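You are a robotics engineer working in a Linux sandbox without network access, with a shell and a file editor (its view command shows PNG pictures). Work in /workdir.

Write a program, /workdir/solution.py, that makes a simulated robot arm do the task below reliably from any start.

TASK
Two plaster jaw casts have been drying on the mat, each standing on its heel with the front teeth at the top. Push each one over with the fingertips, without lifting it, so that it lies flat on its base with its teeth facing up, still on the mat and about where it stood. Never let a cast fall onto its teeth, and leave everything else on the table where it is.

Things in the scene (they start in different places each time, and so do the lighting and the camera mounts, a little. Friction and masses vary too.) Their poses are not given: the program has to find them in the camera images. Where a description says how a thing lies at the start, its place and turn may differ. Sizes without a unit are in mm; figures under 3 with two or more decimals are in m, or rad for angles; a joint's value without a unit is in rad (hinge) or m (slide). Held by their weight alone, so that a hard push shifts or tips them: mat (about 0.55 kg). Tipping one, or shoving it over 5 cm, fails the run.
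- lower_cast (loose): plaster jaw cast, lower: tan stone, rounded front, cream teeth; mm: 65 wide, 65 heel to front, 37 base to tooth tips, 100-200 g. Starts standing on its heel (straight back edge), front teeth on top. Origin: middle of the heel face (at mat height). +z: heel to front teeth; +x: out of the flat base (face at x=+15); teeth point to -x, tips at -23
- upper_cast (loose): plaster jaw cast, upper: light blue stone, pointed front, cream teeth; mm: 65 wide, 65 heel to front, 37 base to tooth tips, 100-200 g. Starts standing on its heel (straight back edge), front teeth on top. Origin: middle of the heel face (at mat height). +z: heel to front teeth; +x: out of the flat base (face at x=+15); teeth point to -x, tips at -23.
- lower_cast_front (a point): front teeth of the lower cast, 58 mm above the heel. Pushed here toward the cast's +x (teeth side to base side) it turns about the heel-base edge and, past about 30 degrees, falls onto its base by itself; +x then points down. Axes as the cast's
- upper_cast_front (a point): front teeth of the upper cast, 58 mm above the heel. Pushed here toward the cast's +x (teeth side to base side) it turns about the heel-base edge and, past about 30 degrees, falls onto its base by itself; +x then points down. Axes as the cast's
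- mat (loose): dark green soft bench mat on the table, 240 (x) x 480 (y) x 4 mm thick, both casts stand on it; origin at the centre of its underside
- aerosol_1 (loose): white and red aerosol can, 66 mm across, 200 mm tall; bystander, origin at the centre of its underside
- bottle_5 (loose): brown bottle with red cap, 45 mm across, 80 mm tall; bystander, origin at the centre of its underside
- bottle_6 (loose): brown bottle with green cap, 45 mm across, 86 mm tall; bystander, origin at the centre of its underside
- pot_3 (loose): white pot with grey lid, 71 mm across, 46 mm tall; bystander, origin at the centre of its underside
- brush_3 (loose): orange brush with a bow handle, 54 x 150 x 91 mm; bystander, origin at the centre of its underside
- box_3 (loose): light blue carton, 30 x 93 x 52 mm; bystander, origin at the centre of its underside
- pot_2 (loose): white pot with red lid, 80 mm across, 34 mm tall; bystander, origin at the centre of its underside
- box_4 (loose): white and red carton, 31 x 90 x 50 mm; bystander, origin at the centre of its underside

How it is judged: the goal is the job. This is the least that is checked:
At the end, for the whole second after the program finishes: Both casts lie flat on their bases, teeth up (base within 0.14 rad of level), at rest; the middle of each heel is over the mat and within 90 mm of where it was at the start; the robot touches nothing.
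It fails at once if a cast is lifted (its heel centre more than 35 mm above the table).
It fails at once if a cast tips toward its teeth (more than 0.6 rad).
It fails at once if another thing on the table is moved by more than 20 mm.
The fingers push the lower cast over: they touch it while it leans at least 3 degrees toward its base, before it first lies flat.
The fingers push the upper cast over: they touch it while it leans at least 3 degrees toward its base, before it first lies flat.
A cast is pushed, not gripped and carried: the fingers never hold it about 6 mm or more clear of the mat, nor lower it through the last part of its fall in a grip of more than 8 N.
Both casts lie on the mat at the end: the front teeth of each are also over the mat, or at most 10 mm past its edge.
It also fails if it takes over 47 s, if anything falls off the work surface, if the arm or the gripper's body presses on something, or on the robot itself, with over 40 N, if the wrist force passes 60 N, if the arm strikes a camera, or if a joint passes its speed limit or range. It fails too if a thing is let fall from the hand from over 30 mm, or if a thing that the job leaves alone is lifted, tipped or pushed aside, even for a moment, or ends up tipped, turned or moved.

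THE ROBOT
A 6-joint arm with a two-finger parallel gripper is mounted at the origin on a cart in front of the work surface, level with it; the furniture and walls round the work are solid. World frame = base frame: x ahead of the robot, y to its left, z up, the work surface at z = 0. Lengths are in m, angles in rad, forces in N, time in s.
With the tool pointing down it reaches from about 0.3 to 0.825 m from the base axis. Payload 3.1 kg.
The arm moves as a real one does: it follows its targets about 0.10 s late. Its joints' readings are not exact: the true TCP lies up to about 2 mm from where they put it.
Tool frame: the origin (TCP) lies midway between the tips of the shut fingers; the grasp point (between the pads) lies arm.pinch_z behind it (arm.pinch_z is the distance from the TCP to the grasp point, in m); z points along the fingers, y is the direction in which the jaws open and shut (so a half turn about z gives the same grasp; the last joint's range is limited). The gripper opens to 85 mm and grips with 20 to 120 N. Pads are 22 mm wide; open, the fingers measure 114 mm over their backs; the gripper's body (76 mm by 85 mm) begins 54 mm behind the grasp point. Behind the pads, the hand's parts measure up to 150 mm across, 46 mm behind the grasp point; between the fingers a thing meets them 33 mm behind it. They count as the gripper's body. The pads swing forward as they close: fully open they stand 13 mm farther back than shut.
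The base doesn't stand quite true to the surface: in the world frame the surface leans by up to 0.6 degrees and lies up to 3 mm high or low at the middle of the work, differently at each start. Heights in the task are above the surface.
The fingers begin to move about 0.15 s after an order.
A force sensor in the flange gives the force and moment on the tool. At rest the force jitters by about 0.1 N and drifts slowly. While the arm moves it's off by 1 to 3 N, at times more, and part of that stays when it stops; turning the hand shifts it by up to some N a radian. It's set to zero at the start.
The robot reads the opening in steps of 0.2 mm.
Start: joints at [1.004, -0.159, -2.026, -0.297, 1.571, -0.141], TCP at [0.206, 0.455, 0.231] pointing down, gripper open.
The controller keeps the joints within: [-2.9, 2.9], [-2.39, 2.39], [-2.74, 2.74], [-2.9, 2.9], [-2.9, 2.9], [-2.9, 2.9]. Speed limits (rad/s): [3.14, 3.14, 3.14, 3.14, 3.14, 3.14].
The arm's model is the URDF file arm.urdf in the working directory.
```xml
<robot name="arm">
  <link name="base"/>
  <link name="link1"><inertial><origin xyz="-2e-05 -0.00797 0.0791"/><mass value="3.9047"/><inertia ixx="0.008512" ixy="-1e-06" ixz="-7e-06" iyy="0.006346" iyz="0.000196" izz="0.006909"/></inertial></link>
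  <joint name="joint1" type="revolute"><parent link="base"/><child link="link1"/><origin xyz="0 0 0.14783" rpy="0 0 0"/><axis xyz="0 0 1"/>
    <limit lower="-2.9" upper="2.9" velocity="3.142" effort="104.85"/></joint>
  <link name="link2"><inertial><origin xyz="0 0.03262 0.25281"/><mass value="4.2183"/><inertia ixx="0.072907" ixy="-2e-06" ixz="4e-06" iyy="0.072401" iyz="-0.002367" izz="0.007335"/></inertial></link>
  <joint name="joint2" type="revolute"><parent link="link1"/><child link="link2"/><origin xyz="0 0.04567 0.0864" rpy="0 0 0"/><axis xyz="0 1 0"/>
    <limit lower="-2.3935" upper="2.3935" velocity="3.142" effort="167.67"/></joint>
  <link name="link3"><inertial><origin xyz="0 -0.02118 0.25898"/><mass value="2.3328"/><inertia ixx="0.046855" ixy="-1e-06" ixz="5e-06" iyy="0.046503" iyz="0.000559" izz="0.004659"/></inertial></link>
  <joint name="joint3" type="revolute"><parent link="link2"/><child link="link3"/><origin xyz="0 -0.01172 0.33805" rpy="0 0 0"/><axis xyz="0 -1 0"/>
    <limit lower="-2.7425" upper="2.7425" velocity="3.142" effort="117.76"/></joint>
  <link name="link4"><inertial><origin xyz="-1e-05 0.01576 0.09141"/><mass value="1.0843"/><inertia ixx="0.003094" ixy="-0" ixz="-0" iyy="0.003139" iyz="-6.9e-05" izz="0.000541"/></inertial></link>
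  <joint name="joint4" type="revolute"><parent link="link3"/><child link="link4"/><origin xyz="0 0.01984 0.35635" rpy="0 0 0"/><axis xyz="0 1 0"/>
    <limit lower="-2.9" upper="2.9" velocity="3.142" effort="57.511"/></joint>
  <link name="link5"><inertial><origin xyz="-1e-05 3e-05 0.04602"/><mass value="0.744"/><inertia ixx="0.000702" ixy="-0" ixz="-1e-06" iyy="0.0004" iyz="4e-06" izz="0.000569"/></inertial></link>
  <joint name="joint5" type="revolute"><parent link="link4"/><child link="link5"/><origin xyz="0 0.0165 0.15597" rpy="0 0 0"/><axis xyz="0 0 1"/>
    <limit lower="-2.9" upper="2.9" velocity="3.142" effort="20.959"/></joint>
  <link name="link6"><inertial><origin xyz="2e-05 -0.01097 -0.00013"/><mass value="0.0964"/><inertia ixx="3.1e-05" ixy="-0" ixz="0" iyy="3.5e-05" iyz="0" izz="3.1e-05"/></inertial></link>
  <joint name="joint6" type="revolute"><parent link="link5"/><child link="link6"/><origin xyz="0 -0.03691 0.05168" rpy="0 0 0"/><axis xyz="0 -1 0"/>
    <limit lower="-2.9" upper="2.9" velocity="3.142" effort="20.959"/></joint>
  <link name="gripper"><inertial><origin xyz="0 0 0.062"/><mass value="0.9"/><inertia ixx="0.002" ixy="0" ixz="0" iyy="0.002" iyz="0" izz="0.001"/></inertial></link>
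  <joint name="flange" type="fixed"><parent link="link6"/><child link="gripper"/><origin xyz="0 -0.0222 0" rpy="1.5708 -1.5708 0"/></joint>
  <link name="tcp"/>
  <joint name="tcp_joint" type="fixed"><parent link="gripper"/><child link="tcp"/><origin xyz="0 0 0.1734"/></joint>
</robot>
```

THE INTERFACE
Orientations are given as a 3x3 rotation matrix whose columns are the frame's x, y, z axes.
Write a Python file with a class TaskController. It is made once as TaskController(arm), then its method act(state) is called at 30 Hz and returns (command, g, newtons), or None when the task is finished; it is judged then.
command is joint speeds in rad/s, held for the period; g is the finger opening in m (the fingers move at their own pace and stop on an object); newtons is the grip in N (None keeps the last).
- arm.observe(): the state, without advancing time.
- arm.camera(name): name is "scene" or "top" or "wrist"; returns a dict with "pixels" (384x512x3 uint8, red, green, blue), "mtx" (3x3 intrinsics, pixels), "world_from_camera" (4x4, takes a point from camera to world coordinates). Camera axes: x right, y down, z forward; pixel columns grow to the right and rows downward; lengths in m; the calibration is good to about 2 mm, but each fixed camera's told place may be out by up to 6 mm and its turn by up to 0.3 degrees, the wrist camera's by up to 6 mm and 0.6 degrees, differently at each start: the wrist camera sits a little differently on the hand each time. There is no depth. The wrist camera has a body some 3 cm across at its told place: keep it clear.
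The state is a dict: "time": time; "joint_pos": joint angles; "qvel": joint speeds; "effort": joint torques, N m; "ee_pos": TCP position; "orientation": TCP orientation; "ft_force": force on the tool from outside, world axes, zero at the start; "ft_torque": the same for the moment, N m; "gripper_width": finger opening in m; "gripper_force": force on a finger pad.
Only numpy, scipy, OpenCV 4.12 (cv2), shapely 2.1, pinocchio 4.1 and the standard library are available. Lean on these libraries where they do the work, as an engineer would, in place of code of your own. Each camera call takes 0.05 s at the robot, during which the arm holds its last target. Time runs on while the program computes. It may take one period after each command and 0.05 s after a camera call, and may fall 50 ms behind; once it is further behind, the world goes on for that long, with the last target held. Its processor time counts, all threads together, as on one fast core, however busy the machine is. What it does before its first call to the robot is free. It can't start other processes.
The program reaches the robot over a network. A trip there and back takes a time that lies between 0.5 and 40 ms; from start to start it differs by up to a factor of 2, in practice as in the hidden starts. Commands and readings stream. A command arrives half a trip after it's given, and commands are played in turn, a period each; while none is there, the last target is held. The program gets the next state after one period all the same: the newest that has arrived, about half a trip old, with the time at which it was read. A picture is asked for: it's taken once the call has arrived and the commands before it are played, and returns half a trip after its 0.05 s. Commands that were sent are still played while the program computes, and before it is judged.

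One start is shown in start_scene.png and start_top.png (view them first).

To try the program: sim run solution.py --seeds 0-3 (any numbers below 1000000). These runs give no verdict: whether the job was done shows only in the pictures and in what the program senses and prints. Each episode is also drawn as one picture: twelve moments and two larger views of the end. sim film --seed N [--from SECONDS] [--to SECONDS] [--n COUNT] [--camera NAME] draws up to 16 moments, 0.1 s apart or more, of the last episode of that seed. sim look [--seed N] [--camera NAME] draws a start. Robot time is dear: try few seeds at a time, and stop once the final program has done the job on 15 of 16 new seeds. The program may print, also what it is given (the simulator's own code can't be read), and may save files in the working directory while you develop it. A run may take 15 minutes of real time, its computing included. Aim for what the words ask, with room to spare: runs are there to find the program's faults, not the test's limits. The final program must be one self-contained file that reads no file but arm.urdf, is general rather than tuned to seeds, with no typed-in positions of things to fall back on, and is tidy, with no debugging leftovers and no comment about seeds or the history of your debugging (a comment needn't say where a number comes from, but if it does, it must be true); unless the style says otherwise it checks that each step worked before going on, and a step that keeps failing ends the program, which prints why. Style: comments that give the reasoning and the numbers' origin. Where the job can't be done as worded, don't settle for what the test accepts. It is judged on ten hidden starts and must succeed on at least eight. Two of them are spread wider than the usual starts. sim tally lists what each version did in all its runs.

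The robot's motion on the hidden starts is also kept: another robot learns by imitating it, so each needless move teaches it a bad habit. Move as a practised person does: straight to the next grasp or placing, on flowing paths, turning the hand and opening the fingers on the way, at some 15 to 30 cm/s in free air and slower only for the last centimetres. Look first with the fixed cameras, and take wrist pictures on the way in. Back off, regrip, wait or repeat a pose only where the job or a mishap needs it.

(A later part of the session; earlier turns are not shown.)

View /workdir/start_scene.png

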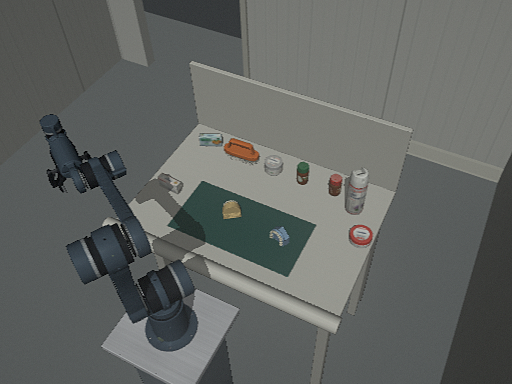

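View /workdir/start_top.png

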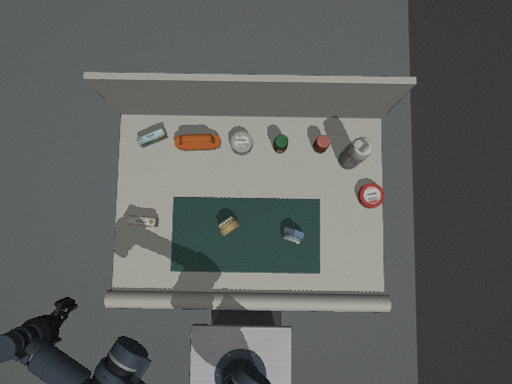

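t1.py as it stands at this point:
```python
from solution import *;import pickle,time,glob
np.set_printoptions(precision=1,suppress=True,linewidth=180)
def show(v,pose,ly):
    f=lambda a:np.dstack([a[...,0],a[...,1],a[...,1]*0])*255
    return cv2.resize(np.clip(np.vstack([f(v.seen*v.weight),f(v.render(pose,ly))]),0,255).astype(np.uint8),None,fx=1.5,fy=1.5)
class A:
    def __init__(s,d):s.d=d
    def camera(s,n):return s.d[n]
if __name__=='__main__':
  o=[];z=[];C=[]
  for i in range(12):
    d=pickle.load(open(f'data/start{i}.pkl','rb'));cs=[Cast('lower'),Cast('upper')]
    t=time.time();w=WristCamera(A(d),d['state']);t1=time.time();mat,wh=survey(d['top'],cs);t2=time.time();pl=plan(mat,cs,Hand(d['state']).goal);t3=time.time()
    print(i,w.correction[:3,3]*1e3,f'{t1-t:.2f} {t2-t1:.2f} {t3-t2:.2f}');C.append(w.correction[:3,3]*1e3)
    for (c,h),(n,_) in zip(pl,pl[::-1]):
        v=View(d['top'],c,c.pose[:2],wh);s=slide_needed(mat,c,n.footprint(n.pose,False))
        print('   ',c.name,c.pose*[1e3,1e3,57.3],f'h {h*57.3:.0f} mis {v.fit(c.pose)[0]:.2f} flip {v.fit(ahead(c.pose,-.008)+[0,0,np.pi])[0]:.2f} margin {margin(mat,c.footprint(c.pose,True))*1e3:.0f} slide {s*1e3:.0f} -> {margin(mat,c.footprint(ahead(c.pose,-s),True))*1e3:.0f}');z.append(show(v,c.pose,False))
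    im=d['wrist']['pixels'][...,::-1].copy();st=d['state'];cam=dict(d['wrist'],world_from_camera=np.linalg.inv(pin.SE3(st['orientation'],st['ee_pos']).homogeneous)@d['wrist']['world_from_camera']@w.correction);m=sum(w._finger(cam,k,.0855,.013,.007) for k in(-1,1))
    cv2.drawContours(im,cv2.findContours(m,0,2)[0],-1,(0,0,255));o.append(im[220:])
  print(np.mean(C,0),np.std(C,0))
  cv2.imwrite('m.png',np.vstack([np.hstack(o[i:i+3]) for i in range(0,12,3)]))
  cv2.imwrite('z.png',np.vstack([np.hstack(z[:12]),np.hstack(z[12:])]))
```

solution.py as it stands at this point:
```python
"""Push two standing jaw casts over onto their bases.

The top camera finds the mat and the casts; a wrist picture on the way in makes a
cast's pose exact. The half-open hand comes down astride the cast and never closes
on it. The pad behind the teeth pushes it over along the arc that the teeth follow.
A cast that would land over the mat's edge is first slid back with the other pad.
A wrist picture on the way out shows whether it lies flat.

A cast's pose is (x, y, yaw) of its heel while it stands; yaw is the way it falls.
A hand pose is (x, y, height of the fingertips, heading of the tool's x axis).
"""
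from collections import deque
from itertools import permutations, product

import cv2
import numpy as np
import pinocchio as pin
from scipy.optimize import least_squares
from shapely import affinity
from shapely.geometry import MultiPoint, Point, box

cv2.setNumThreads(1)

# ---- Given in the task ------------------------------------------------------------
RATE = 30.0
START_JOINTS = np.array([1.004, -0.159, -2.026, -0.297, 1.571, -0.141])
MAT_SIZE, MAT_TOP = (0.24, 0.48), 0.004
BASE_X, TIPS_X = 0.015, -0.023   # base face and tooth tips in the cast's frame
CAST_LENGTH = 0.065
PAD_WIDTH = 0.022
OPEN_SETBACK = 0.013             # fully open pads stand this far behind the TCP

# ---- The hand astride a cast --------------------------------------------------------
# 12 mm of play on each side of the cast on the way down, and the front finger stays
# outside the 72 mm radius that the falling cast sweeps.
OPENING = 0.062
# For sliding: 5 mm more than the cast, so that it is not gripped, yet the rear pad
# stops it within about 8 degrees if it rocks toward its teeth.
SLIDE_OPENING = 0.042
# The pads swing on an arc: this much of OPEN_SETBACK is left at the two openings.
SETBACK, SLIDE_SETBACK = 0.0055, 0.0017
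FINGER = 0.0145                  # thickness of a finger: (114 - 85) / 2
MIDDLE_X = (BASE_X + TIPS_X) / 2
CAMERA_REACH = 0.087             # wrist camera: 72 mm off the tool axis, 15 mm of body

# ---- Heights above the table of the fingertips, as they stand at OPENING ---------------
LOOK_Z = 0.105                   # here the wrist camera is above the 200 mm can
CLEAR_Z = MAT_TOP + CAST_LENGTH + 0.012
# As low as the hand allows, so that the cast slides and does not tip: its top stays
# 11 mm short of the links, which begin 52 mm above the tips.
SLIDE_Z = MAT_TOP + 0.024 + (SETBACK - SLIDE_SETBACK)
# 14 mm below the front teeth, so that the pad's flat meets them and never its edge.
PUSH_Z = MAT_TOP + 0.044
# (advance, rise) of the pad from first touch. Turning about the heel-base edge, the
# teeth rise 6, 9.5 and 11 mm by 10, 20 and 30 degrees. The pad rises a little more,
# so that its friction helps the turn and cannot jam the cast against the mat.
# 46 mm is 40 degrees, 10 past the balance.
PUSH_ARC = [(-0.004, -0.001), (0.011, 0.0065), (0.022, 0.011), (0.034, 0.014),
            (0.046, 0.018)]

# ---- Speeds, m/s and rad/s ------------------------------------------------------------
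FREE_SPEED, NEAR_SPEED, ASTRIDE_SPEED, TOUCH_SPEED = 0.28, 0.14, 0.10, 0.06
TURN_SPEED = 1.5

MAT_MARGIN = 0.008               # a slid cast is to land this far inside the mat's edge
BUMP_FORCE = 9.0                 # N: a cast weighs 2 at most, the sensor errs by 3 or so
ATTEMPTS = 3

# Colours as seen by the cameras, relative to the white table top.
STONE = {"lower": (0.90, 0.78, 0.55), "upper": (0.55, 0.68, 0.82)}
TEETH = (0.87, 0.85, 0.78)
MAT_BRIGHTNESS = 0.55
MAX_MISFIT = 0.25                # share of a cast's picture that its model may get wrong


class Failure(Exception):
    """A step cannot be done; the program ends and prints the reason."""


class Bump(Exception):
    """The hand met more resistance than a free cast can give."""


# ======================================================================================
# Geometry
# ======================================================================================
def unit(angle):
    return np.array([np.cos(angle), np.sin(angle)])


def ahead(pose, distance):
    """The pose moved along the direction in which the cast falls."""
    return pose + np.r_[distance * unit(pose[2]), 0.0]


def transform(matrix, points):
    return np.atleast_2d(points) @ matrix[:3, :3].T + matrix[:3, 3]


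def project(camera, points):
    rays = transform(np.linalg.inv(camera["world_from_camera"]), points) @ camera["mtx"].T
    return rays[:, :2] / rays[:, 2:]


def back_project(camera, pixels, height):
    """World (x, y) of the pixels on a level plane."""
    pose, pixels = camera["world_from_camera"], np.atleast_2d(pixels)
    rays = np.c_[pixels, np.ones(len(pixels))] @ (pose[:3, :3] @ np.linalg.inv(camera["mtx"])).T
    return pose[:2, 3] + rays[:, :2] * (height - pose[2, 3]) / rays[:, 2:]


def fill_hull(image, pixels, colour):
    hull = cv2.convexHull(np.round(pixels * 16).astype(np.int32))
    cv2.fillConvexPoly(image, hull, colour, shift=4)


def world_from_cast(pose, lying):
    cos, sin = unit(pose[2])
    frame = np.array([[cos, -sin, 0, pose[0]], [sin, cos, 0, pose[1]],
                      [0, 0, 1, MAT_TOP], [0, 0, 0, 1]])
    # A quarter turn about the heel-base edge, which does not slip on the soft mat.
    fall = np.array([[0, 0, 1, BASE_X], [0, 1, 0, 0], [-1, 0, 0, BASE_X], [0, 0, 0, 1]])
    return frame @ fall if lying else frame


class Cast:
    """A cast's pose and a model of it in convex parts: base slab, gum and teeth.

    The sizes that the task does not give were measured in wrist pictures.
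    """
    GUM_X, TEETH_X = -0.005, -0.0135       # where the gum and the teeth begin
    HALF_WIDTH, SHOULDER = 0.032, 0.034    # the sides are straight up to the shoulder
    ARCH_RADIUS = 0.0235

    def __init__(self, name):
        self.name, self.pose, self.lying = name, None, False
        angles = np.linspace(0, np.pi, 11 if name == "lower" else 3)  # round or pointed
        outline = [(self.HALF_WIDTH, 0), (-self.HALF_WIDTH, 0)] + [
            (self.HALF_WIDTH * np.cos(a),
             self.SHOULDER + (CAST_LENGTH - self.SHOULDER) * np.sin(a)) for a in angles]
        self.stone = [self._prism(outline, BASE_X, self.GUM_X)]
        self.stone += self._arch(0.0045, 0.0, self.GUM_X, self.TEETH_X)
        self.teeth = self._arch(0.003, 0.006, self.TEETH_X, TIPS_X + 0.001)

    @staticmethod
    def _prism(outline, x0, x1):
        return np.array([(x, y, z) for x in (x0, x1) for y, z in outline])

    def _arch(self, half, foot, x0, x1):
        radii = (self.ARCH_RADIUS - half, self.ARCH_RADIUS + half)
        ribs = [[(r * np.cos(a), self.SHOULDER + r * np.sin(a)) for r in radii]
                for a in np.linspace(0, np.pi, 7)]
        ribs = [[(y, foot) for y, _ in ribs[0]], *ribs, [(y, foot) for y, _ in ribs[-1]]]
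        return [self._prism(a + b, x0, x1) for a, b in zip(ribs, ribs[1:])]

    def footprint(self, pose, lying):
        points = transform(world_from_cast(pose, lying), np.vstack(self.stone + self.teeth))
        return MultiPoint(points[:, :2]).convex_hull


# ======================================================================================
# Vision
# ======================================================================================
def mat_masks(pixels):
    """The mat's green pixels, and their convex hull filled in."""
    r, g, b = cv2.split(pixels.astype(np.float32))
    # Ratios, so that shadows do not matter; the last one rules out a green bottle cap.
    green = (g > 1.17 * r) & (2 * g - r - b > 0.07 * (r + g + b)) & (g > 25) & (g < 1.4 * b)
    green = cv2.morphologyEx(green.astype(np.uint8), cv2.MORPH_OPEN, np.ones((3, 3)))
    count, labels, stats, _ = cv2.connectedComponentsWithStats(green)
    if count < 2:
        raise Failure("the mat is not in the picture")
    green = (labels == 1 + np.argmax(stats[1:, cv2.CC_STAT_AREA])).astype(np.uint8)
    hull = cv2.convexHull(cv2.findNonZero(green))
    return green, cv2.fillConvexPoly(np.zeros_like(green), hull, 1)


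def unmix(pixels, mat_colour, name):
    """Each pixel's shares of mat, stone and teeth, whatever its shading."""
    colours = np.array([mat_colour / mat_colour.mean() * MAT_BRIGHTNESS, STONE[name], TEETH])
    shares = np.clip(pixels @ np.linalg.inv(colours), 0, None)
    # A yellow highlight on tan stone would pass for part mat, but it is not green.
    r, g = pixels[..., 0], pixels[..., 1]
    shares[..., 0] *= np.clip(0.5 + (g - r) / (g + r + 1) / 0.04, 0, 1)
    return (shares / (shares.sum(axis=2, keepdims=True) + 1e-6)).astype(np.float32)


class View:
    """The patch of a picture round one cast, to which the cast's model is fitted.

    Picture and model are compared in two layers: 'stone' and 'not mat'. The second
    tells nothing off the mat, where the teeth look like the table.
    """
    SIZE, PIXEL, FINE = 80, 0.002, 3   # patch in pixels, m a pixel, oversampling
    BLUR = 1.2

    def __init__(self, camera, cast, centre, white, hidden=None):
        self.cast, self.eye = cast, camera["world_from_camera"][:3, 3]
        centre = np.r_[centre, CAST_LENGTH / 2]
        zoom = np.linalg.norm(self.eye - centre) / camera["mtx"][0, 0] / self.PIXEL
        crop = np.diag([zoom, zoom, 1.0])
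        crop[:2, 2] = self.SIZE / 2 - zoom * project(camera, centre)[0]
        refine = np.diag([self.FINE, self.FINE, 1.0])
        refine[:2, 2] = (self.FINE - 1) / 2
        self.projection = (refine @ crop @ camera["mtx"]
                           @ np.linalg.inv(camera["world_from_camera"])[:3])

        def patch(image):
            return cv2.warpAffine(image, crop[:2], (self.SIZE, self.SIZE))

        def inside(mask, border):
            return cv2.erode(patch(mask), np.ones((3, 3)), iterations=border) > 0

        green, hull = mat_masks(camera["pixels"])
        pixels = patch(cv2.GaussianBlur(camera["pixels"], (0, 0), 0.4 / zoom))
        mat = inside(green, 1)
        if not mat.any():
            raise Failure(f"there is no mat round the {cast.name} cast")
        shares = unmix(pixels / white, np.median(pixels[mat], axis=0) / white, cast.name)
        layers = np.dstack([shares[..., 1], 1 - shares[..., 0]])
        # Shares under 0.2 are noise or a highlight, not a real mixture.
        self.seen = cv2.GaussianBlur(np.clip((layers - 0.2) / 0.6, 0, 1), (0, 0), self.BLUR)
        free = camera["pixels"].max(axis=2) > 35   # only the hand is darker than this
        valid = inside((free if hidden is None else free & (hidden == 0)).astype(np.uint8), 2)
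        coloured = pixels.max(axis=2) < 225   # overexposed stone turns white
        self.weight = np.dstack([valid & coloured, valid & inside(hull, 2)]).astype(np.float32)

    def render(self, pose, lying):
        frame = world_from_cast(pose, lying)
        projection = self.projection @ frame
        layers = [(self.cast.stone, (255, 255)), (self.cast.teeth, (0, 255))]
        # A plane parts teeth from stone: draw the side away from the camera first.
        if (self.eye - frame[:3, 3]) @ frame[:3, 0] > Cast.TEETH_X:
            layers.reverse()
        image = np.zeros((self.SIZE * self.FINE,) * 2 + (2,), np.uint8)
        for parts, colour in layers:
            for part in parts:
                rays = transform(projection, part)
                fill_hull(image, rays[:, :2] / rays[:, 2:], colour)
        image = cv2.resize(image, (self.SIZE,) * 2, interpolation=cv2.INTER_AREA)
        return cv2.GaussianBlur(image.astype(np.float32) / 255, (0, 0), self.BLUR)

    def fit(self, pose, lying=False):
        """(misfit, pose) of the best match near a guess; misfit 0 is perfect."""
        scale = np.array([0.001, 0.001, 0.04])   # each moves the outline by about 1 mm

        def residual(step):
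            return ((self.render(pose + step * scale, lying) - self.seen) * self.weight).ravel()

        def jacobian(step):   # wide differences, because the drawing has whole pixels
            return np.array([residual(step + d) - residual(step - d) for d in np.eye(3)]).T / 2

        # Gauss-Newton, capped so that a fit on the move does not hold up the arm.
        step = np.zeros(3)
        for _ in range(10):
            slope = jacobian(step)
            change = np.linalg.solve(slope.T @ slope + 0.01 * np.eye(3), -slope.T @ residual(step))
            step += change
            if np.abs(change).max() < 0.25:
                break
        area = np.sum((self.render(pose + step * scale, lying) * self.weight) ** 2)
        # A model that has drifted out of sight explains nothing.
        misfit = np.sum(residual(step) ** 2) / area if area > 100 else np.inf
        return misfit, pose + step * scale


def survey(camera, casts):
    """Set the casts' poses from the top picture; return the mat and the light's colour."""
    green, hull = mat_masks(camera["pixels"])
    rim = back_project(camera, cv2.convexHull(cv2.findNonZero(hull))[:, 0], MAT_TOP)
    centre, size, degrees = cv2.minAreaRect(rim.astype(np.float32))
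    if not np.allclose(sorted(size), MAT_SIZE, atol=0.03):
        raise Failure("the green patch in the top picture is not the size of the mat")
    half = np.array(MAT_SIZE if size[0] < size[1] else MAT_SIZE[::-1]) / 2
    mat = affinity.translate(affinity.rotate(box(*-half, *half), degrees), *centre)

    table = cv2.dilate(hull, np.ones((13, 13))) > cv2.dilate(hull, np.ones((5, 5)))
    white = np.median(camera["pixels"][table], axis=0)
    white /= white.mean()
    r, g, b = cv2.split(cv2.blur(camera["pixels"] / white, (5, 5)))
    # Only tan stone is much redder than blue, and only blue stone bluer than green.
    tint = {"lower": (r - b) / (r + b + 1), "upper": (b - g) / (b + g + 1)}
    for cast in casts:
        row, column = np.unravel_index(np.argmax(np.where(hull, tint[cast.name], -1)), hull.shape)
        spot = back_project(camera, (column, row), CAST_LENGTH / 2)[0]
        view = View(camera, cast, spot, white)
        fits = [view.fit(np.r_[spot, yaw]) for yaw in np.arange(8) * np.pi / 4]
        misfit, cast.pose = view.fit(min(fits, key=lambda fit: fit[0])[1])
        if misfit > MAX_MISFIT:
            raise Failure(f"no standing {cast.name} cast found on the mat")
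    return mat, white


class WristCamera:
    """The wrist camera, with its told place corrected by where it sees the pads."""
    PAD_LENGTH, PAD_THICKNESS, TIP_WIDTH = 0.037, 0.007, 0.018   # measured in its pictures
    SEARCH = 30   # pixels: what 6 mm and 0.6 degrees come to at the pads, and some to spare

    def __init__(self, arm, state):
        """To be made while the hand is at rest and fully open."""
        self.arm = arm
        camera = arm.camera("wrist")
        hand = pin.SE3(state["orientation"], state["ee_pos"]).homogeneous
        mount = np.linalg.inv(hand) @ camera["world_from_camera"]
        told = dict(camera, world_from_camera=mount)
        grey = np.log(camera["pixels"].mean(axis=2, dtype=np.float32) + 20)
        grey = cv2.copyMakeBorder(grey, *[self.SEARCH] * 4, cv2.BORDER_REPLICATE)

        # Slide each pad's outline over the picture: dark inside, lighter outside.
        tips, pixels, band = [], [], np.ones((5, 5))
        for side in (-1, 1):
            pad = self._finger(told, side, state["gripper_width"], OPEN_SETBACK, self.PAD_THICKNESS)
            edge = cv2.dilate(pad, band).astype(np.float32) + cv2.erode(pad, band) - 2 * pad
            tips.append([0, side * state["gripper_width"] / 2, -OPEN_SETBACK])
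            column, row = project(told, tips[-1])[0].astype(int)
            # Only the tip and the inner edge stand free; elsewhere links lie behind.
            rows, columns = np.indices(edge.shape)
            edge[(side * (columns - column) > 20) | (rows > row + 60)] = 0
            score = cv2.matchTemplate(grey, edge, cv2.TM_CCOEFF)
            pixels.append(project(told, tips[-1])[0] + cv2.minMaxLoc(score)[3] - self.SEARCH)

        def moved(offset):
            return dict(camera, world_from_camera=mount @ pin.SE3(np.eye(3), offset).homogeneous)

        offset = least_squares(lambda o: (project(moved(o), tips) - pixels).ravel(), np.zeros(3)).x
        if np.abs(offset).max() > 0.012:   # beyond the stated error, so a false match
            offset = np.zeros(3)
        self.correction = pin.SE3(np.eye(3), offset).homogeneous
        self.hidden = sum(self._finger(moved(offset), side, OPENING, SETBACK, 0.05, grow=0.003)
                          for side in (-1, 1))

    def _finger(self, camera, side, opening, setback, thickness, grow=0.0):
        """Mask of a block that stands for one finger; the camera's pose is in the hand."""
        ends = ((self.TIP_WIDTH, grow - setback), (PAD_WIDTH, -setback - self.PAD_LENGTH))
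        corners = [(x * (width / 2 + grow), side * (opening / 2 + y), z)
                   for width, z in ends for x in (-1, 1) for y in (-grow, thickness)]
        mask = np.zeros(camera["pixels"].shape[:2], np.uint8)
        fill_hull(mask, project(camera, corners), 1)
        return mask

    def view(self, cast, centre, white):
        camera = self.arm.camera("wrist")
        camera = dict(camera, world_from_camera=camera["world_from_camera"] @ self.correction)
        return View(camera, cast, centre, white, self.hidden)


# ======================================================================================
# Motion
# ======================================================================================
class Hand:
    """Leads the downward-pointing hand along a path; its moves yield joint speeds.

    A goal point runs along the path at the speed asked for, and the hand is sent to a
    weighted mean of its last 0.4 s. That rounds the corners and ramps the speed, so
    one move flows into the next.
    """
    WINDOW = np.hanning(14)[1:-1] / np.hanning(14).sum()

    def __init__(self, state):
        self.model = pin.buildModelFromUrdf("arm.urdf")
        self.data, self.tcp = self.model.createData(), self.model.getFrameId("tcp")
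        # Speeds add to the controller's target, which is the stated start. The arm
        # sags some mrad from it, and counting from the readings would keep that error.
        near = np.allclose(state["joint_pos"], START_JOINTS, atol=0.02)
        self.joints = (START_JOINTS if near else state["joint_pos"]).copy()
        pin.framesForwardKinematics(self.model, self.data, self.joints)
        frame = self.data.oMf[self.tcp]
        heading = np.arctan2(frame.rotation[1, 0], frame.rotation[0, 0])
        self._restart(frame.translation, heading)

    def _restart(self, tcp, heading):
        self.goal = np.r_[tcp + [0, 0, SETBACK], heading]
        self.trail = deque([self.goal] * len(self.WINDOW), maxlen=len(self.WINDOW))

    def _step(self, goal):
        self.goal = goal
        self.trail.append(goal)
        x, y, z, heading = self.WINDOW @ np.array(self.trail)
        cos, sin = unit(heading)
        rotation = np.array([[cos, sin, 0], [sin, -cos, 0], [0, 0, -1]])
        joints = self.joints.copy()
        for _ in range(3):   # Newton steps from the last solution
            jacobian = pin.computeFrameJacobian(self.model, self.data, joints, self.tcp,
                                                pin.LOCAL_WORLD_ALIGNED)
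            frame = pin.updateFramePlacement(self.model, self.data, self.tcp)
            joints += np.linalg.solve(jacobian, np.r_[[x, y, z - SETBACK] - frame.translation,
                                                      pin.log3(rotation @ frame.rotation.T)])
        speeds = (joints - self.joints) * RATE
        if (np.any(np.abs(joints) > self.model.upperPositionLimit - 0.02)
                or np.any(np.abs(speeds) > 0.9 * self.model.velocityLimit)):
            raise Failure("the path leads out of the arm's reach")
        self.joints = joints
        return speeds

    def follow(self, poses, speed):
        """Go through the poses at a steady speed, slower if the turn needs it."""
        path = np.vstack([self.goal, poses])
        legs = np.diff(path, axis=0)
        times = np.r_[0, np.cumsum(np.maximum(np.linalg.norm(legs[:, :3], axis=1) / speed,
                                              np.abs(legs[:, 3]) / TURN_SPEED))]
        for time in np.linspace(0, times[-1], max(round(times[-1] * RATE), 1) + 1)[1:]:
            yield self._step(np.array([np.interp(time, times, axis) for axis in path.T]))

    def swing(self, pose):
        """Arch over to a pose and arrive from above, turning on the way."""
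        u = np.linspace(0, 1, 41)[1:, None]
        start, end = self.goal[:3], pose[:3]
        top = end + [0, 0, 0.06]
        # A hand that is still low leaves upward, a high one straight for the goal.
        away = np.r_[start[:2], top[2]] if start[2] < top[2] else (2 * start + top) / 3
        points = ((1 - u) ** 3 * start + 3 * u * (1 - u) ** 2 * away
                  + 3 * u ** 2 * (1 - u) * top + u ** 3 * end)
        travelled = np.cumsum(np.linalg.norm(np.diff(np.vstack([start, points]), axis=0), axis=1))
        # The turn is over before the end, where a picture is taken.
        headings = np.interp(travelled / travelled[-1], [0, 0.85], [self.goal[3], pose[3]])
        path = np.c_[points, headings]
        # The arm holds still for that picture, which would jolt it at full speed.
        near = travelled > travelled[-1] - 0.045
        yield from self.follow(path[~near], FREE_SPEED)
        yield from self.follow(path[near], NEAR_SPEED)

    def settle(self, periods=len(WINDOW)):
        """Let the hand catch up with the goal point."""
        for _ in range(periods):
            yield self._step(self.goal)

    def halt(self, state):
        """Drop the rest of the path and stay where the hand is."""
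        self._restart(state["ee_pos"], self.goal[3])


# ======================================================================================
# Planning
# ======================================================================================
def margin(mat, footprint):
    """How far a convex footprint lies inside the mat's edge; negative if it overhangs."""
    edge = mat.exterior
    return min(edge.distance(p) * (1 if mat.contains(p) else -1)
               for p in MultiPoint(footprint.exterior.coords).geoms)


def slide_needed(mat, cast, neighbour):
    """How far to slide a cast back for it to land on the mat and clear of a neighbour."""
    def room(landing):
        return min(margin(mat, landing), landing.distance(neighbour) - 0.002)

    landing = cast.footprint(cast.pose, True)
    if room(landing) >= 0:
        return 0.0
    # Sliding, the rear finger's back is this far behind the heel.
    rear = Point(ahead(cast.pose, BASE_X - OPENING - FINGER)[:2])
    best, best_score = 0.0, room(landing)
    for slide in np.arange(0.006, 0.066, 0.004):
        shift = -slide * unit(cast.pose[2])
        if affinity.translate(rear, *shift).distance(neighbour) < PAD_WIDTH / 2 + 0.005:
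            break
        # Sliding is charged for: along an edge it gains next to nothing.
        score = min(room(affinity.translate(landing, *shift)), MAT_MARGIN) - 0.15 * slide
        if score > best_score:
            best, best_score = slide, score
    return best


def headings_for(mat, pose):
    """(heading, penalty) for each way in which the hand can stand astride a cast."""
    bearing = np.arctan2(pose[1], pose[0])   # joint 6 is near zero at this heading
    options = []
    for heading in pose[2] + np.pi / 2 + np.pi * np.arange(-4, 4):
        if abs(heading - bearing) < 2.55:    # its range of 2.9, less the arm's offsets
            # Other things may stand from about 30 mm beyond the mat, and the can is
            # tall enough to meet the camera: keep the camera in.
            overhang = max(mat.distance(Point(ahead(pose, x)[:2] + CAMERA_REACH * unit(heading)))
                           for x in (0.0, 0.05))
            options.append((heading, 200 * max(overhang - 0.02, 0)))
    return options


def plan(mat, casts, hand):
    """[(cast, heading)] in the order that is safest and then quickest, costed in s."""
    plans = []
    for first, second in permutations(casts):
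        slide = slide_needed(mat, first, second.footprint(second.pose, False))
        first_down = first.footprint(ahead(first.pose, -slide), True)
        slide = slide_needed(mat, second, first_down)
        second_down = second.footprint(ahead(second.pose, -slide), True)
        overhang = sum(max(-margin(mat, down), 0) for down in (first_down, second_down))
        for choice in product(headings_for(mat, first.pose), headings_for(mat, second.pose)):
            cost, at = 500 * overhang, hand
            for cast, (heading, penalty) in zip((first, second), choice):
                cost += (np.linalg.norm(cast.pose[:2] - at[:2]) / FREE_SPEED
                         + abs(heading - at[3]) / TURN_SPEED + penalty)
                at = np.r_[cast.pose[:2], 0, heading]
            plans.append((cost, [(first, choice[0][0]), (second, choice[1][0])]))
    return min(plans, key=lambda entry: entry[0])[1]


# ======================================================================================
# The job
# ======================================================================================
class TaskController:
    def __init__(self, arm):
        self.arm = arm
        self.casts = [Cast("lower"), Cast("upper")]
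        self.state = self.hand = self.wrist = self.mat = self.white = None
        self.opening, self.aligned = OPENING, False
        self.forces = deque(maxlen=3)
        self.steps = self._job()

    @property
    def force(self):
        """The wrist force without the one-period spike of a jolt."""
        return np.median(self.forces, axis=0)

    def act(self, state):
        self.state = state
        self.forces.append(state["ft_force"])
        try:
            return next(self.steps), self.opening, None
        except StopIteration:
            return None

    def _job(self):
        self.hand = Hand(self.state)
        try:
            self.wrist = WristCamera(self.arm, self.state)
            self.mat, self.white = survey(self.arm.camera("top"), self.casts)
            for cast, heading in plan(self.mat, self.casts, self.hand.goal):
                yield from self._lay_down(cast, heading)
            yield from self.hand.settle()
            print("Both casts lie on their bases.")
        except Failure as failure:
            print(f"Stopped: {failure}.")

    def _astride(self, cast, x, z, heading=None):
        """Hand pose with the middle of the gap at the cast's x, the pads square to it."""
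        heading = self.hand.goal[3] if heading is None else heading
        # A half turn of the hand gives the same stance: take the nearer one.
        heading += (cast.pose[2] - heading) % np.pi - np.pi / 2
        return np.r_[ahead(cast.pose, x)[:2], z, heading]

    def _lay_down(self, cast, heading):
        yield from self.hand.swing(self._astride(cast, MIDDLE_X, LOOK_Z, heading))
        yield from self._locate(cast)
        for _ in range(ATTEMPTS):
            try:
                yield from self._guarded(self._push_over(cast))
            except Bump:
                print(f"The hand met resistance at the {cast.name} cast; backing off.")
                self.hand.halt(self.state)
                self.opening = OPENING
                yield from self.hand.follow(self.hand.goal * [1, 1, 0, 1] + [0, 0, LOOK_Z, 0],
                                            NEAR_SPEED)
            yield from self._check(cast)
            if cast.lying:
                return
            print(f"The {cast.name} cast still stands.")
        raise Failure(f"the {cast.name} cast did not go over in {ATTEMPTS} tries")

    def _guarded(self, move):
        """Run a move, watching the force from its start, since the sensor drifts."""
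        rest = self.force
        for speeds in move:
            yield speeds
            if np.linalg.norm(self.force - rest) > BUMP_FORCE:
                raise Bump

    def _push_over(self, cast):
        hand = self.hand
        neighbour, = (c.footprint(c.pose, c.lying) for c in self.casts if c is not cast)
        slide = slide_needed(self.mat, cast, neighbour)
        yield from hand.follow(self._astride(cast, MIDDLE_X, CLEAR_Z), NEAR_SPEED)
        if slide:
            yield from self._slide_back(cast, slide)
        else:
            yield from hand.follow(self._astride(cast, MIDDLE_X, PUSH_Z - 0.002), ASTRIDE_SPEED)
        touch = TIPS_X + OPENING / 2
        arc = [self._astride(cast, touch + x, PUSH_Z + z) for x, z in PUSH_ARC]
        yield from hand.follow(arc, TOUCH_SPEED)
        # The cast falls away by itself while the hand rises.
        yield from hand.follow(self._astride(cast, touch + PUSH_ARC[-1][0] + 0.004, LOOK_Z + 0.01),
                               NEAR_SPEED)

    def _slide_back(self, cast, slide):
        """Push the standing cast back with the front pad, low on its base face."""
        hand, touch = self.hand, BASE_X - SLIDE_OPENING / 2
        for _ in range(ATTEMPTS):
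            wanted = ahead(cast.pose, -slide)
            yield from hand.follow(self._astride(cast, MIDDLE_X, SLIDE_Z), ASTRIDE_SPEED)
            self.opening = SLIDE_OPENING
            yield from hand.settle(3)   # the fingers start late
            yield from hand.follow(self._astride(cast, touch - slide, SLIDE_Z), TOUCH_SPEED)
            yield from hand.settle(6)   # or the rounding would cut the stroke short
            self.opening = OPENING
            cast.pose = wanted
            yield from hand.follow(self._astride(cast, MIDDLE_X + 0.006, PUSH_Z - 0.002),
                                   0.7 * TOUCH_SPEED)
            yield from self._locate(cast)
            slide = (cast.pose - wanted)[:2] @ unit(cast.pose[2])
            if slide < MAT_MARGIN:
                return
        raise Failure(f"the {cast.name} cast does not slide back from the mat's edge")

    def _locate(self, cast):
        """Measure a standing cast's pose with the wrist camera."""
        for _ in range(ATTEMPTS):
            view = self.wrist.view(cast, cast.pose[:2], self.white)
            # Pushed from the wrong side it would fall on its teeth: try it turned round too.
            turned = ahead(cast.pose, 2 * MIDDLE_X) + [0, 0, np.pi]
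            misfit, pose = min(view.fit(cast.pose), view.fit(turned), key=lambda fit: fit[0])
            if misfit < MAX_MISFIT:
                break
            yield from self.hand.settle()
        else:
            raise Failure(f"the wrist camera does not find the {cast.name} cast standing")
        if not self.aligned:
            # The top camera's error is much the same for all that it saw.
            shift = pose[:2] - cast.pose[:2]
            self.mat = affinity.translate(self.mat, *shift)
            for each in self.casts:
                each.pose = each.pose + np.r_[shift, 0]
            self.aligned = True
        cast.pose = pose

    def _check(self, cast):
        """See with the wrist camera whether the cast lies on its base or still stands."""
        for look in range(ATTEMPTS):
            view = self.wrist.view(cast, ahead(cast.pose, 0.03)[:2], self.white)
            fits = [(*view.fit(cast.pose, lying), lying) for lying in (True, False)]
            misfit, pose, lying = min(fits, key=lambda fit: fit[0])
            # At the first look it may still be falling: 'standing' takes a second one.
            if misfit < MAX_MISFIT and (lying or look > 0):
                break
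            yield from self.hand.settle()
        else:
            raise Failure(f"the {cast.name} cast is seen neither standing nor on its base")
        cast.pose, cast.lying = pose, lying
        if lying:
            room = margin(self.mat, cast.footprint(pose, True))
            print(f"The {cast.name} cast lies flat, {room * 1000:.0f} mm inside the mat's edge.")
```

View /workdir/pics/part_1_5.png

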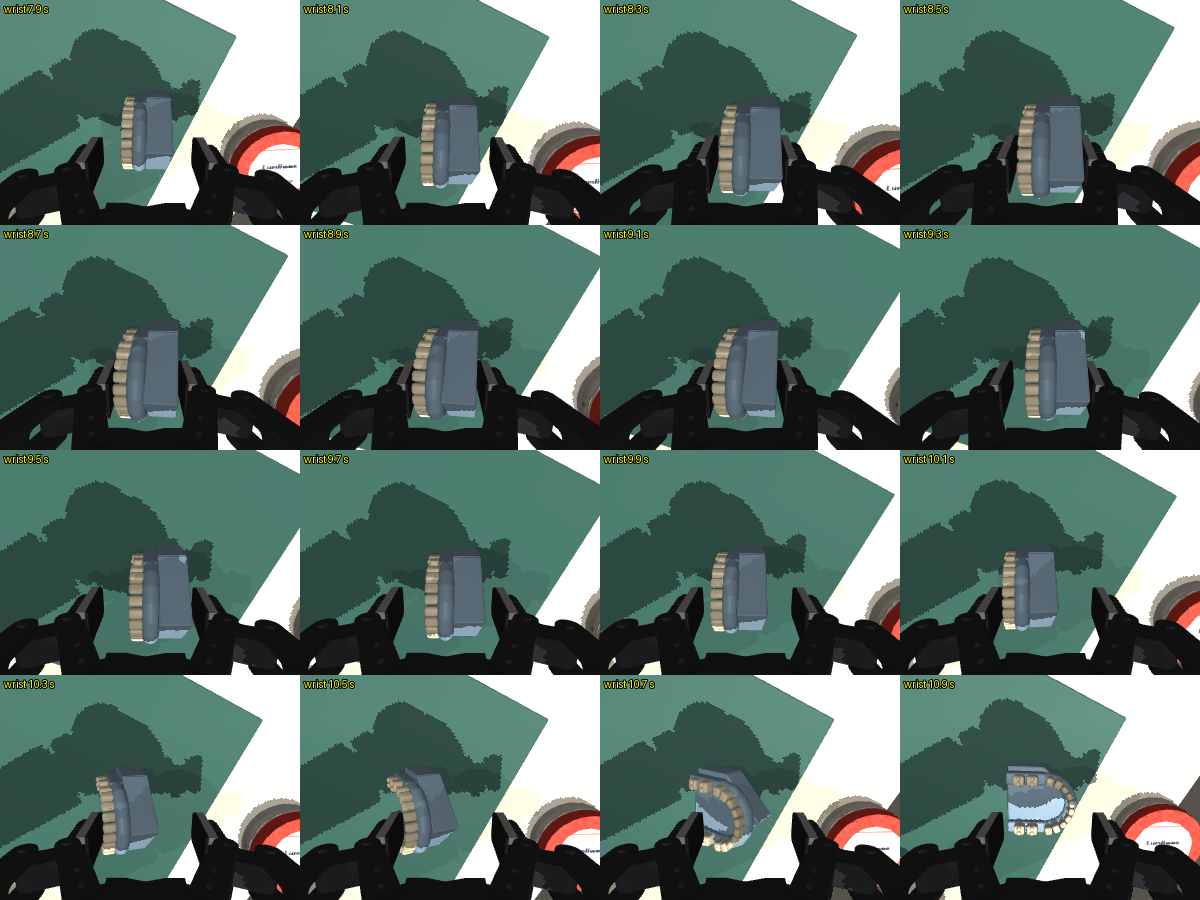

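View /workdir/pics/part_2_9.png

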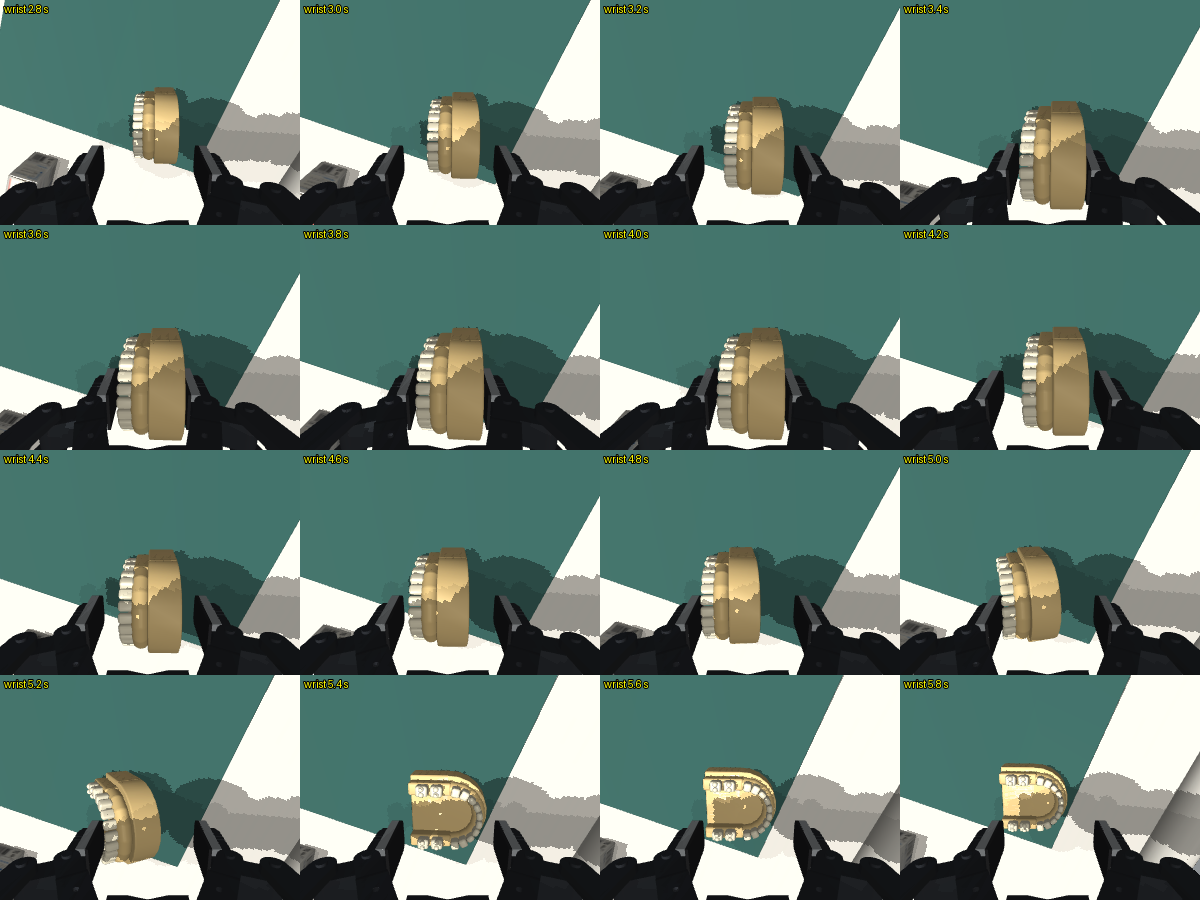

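```bash
cd /workdir; python3 - <<'E'
s=open('solution.py').read()
def rep(a,b):
    global s
    assert s.count(a)==1,a
    s=s.replace(a,b)
rep('''# 46 mm is 40 degrees, 10 past the balance.
PUSH_ARC = [(-0.004, -0.001), (0.011, 0.0065), (0.022, 0.011), (0.034, 0.014),
            (0.046, 0.018)]''','''# 43 mm is 37 degrees, well past the balance; more would only bring the hand nearer to
# what stands beyond the mat.
PUSH_ARC = [(-0.004, -0.001), (0.011, 0.0065), (0.022, 0.011), (0.034, 0.014),
            (0.043, 0.017)]''')
rep('''        yield from hand.follow(self._astride(cast, touch + PUSH_ARC[-1][0] + 0.004, LOOK_Z + 0.01),
                               NEAR_SPEED)
''','''        yield from hand.rise(LOOK_Z + 0.01)
''')
rep('''                yield from self.hand.follow(self.hand.goal * [1, 1, 0, 1] + [0, 0, LOOK_Z, 0],
                                            NEAR_SPEED)
''','''                yield from self.hand.rise(LOOK_Z)
''')
rep('''    def swing(self, pose):''','''    def rise(self, height):
        yield from self.follow(np.r_[self.goal[:2], height, self.goal[3]], NEAR_SPEED)

    def swing(self, pose):''')
rep("CAMERA_REACH = 0.087             # wrist camera: 72 mm off the tool axis, 15 mm of body","CAMERA_OFFSET = 0.072            # from the tool's axis, as the wrist camera's pose tells\nCAMERA_ROOM = 0.035              # half of its 3 cm body, and 20 mm to spare")
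rep('''class WristCamera:''','''def clutter(camera, mat):
    """Points round the mat where the top picture shows an edge, so no bare table."""
    grey = cv2.cvtColor(camera["pixels"], cv2.COLOR_RGB2GRAY)
    points = back_project(camera, cv2.findNonZero(cv2.Canny(grey, 40, 80))[:, 0], 0.0)
    # Within 15 mm the edges are the mat's own, or those of a cast seen at a slant.
    return MultiPoint(points) & (mat.buffer(0.1) - mat.buffer(0.015))


class WristCamera:''')
a=s.index("def headings_for");b=s.index("def plan(")
s=s[:a]+'''def headings_for(pose, others):
    """(heading, penalty) for each way in which the hand can stand astride a cast."""
    bearing = np.arctan2(pose[1], pose[0])   # joint 6 is near zero at this heading
    options = []
    for heading in pose[2] + np.pi / 2 + np.pi * np.arange(-4, 4):
        if abs(heading - bearing) < 2.55:    # its range of 2.9, less the arm's offsets
            # The can is tall enough to meet the wrist camera, and anything may be the can.
            track = LineString([ahead(pose, x)[:2] + CAMERA_OFFSET * unit(heading)
                                for x in (MIDDLE_X, TOUCH_X + PUSH_ARC[-1][0])])
            room = CAMERA_ROOM if others.is_empty else track.distance(others)
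            options.append((heading, 200 * max(CAMERA_ROOM - room, 0)))
    return options


'''+s[b:]
rep("def plan(mat, casts, hand):","def plan(mat, others, casts, hand):")
rep("headings_for(mat, first.pose), headings_for(mat, second.pose)","headings_for(first.pose, others), headings_for(second.pose, others)")
rep("import MultiPoint, Point, box","import LineString, MultiPoint, Point, box")
rep('''            self.mat, self.white = survey(self.arm.camera("top"), self.casts)
            for cast, heading in plan(self.mat, self.casts, self.hand.goal):''','''            top = self.arm.camera("top")
            self.mat, self.white = survey(top, self.casts)
            for cast, heading in plan(self.mat, clutter(top, self.mat), self.casts, self.hand.goal):''')
rep('''        touch = TIPS_X + OPENING / 2
        arc = [self._astride(cast, touch + x,''','''        arc = [self._astride(cast, TOUCH_X + x,''')
rep("MIDDLE_X = (BASE_X + TIPS_X) / 2\n","MIDDLE_X = (BASE_X + TIPS_X) / 2  # the gap's middle when the cast is centred in it\nTOUCH_X = TIPS_X + OPENING / 2   # the gap's middle when the rear pad meets the teeth\n")
rep('''    def room(landing):
        return min(margin(mat, landing), landing.distance(neighbour) - 0.002)

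    landing = cast.footprint(cast.pose, True)
    if room(landing) >= 0:
        return 0.0
    # Sliding, the rear finger's back is this far behind the heel.
    rear = Point(ahead(cast.pose, BASE_X - OPENING - FINGER)[:2])
    best, best_score = 0.0, room(landing)
    for slide in np.arange(0.006, 0.066, 0.004):
        shift = -slide * unit(cast.pose[2])
        if affinity.translate(rear, *shift).distance(neighbour) < PAD_WIDTH / 2 + 0.005:
            break
        # Sliding is charged for: along an edge it gains next to nothing.
        score = min(room(affinity.translate(landing, *shift)), MAT_MARGIN) - 0.15 * slide
        if score > best_score:
            best, best_score = slide, score
    return best
''','''    def room(slide):
        pose = ahead(cast.pose, -slide)
        landing = cast.footprint(pose, True)
        # The fingers' track, from the rear one's back after a slide to the front one's
        # at the end of the push.
        ends = (BASE_X - SLIDE_OPENING / 2 - OPENING / 2 - FINGER,
                TOUCH_X + PUSH_ARC[-1][0] + OPENING / 2 + FINGER)
        fingers = LineString([ahead(pose, x)[:2] for x in ends]).buffer(PAD_WIDTH / 2, cap_style="flat")
        swept = landing | fingers
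        # Touching the neighbour is worse than any overhang.
        apart = -1.0 if swept.intersects(neighbour) else swept.distance(neighbour)
        return min(margin(mat, landing), apart, MAT_MARGIN)

    if room(0.0) >= 0:
        return 0.0
    # Sliding is charged for: along an edge it gains next to nothing. The longest slide
    # leaves the heel within 50 mm of where it stood.
    return max([0.0, *np.arange(0.008, 0.066, 0.004)], key=lambda slide: room(slide) - 0.15 * slide)
''')
rep('''    edge = mat.exterior
    return min(edge.distance(p) * (1 if mat.contains(p) else -1)
               for p in MultiPoint(footprint.exterior.coords).geoms)
''','''    corners = shapely.points(footprint.exterior.coords)
    sign = np.where(shapely.contains(mat, corners), 1, -1)
    return np.min(sign * shapely.distance(mat.exterior, corners))
''')
rep("import pinocchio as pin\n","import pinocchio as pin\nimport shapely\n")
rep("import LineString, MultiPoint, Point, box","import LineString, MultiPoint, box")
rep("return MultiPoint(points[:, :2]).convex_hull","return shapely.multipoints(points[:, :2]).convex_hull")
rep("return MultiPoint(points) &","return shapely.multipoints(points) &")
rep("import LineString, MultiPoint, box","import LineString, box")
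open('solution.py','w').write(s)
s=open('t1.py').read()
s=s.replace("plan(mat,cs,","plan(mat,clutter(d['top'],mat),cs,").replace("o.append(im[220:])","im=d['top']['pixels'][...,::-1].copy();P=shapely.get_coordinates(clutter(d['top'],mat));u=np.round(project(d['top'],np.c_[P,0*P[:,0]])).astype(int);im[u[:,1],u[:,0]]=(255,0,255);o.append(cv2.resize(im[90:300,100:400],None,fx=1.7,fy=1.7))")
open('t1.py','w').write(s)
E
python3 t1.py
```

View /workdir/m.png

```text
0 [-2.8 -5.7  3.1] 0.02 0.29 0.02
    upper [575.2 -43.5   1.1] h 91 mis 0.05 flip 0.19 margin -20 slide 28 -> 8
    lower [ 564.5 -290.3  358.3] h 88 mis 0.02 flip 0.15 margin -8 slide 16 -> 8
1 [ 3.2 -4.6  2.5] 0.02 0.29 0.01
    lower [453.8  47.9 178.2] h 88 mis 0.03 flip 0.16 margin 24 slide 0 -> 24
    upper [532.6 229.6  25.1] h 115 mis 0.08 flip 0.22 margin -15 slide 28 -> 10
2 [-1.7 -6.   0.6] 0.02 0.27 0.01
    upper [497.3  41.3 339.6] h 70 mis 0.04 flip 0.18 margin -7 slide 16 -> 8
    lower [ 440.6 -123.8  112.8] h 23 mis 0.02 flip 0.18 margin 65 slide 0 -> 65
3 [-1.  -2.3  4.3] 0.02 0.29 0.01
    upper [409.9 148.   35.6] h 126 mis 0.02 flip 0.16 margin 20 slide 0 -> 20
    lower [ 501.  -175.5  160.7] h 71 mis 0.04 flip 0.16 margin 55 slide 0 -> 55
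4 [-0.9  0.3 -1.9] 0.02 0.28 0.01
    lower [ 478.7 -223.   166.5] h 76 mis 0.01 flip 0.16 margin 4 slide 0 -> 4
    upper [525.7 -39.5  54.8] h -35 mis 0.01 flip 0.16 margin 55 slide 0 -> 55
5 [-2.3  3.   1.3] 0.02 0.29 0.02
    lower [576.   27.5 -24.2] h 66 mis 0.01 flip 0.15 margin -2 slide 12 -> 9
    upper [ 544.  -317.8  293. ] h 23 mis 0.09 flip 0.25 margin -34 slide 48 -> 10
6 [-2.7 -3.7  6.1] 0.02 0.28 0.01
    lower [541.3  80.1 216. ] h 126 mis 0.03 flip 0.14 margin 26 slide 0 -> 26
    upper [644.  -36.6  30.5] h 121 mis 0.07 flip 0.21 margin -30 slide 44 -> 8
7 [ 0.6 -2.5  3.7] 0.01 0.28 0.01
    upper [607.2  30.1 194.1] h 104 mis 0.08 flip 0.24 margin 45 slide 0 -> 45
    lower [ 579.7 -194.7  158.9] h 69 mis 0.01 flip 0.14 margin 69 slide 0 -> 69
8 [ 1.2 -3.7  3.1] 0.02 0.28 0.01
    lower [535.4 190.  200.3] h 110 mis 0.01 flip 0.15 margin 22 slide 0 -> 22
    upper [ 566.  -126.5  268.8] h -1 mis 0.10 flip 0.23 margin 25 slide 0 -> 25
9 [-3.2 -2.8  3.1] 0.02 0.27 0.01
    lower [429.  205.4 200.2] h 110 mis 0.00 flip 0.16 margin -13 slide 24 -> 9
    upper [480.  -91.7  96.7] h 7 mis 0.01 flip 0.16 margin 78 slide 0 -> 78
10 [ 2.8 -4.7 -0.6] 0.02 0.28 0.01
    upper [639.6 108.  335.9] h -114 mis 0.09 flip 0.21 margin -36 slide 48 -> 8
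    lower [ 586.7 -183.2  139. ] h -131 mis 0.05 flip 0.14 margin 76 slide 0 -> 76
11 [-2.6 -6.1 -1.3] 0.01 0.28 0.01
    lower [404.3 174.5 129.4] h 39 mis 0.01 flip 0.16 margin 38 slide 0 -> 38
    upper [439.9  16.7 142.4] h 52 mis 0.01 flip 0.16 margin 74 slide 0 -> 74
[-0.8 -3.2  2. ] [2.1 2.6 2.3]
```

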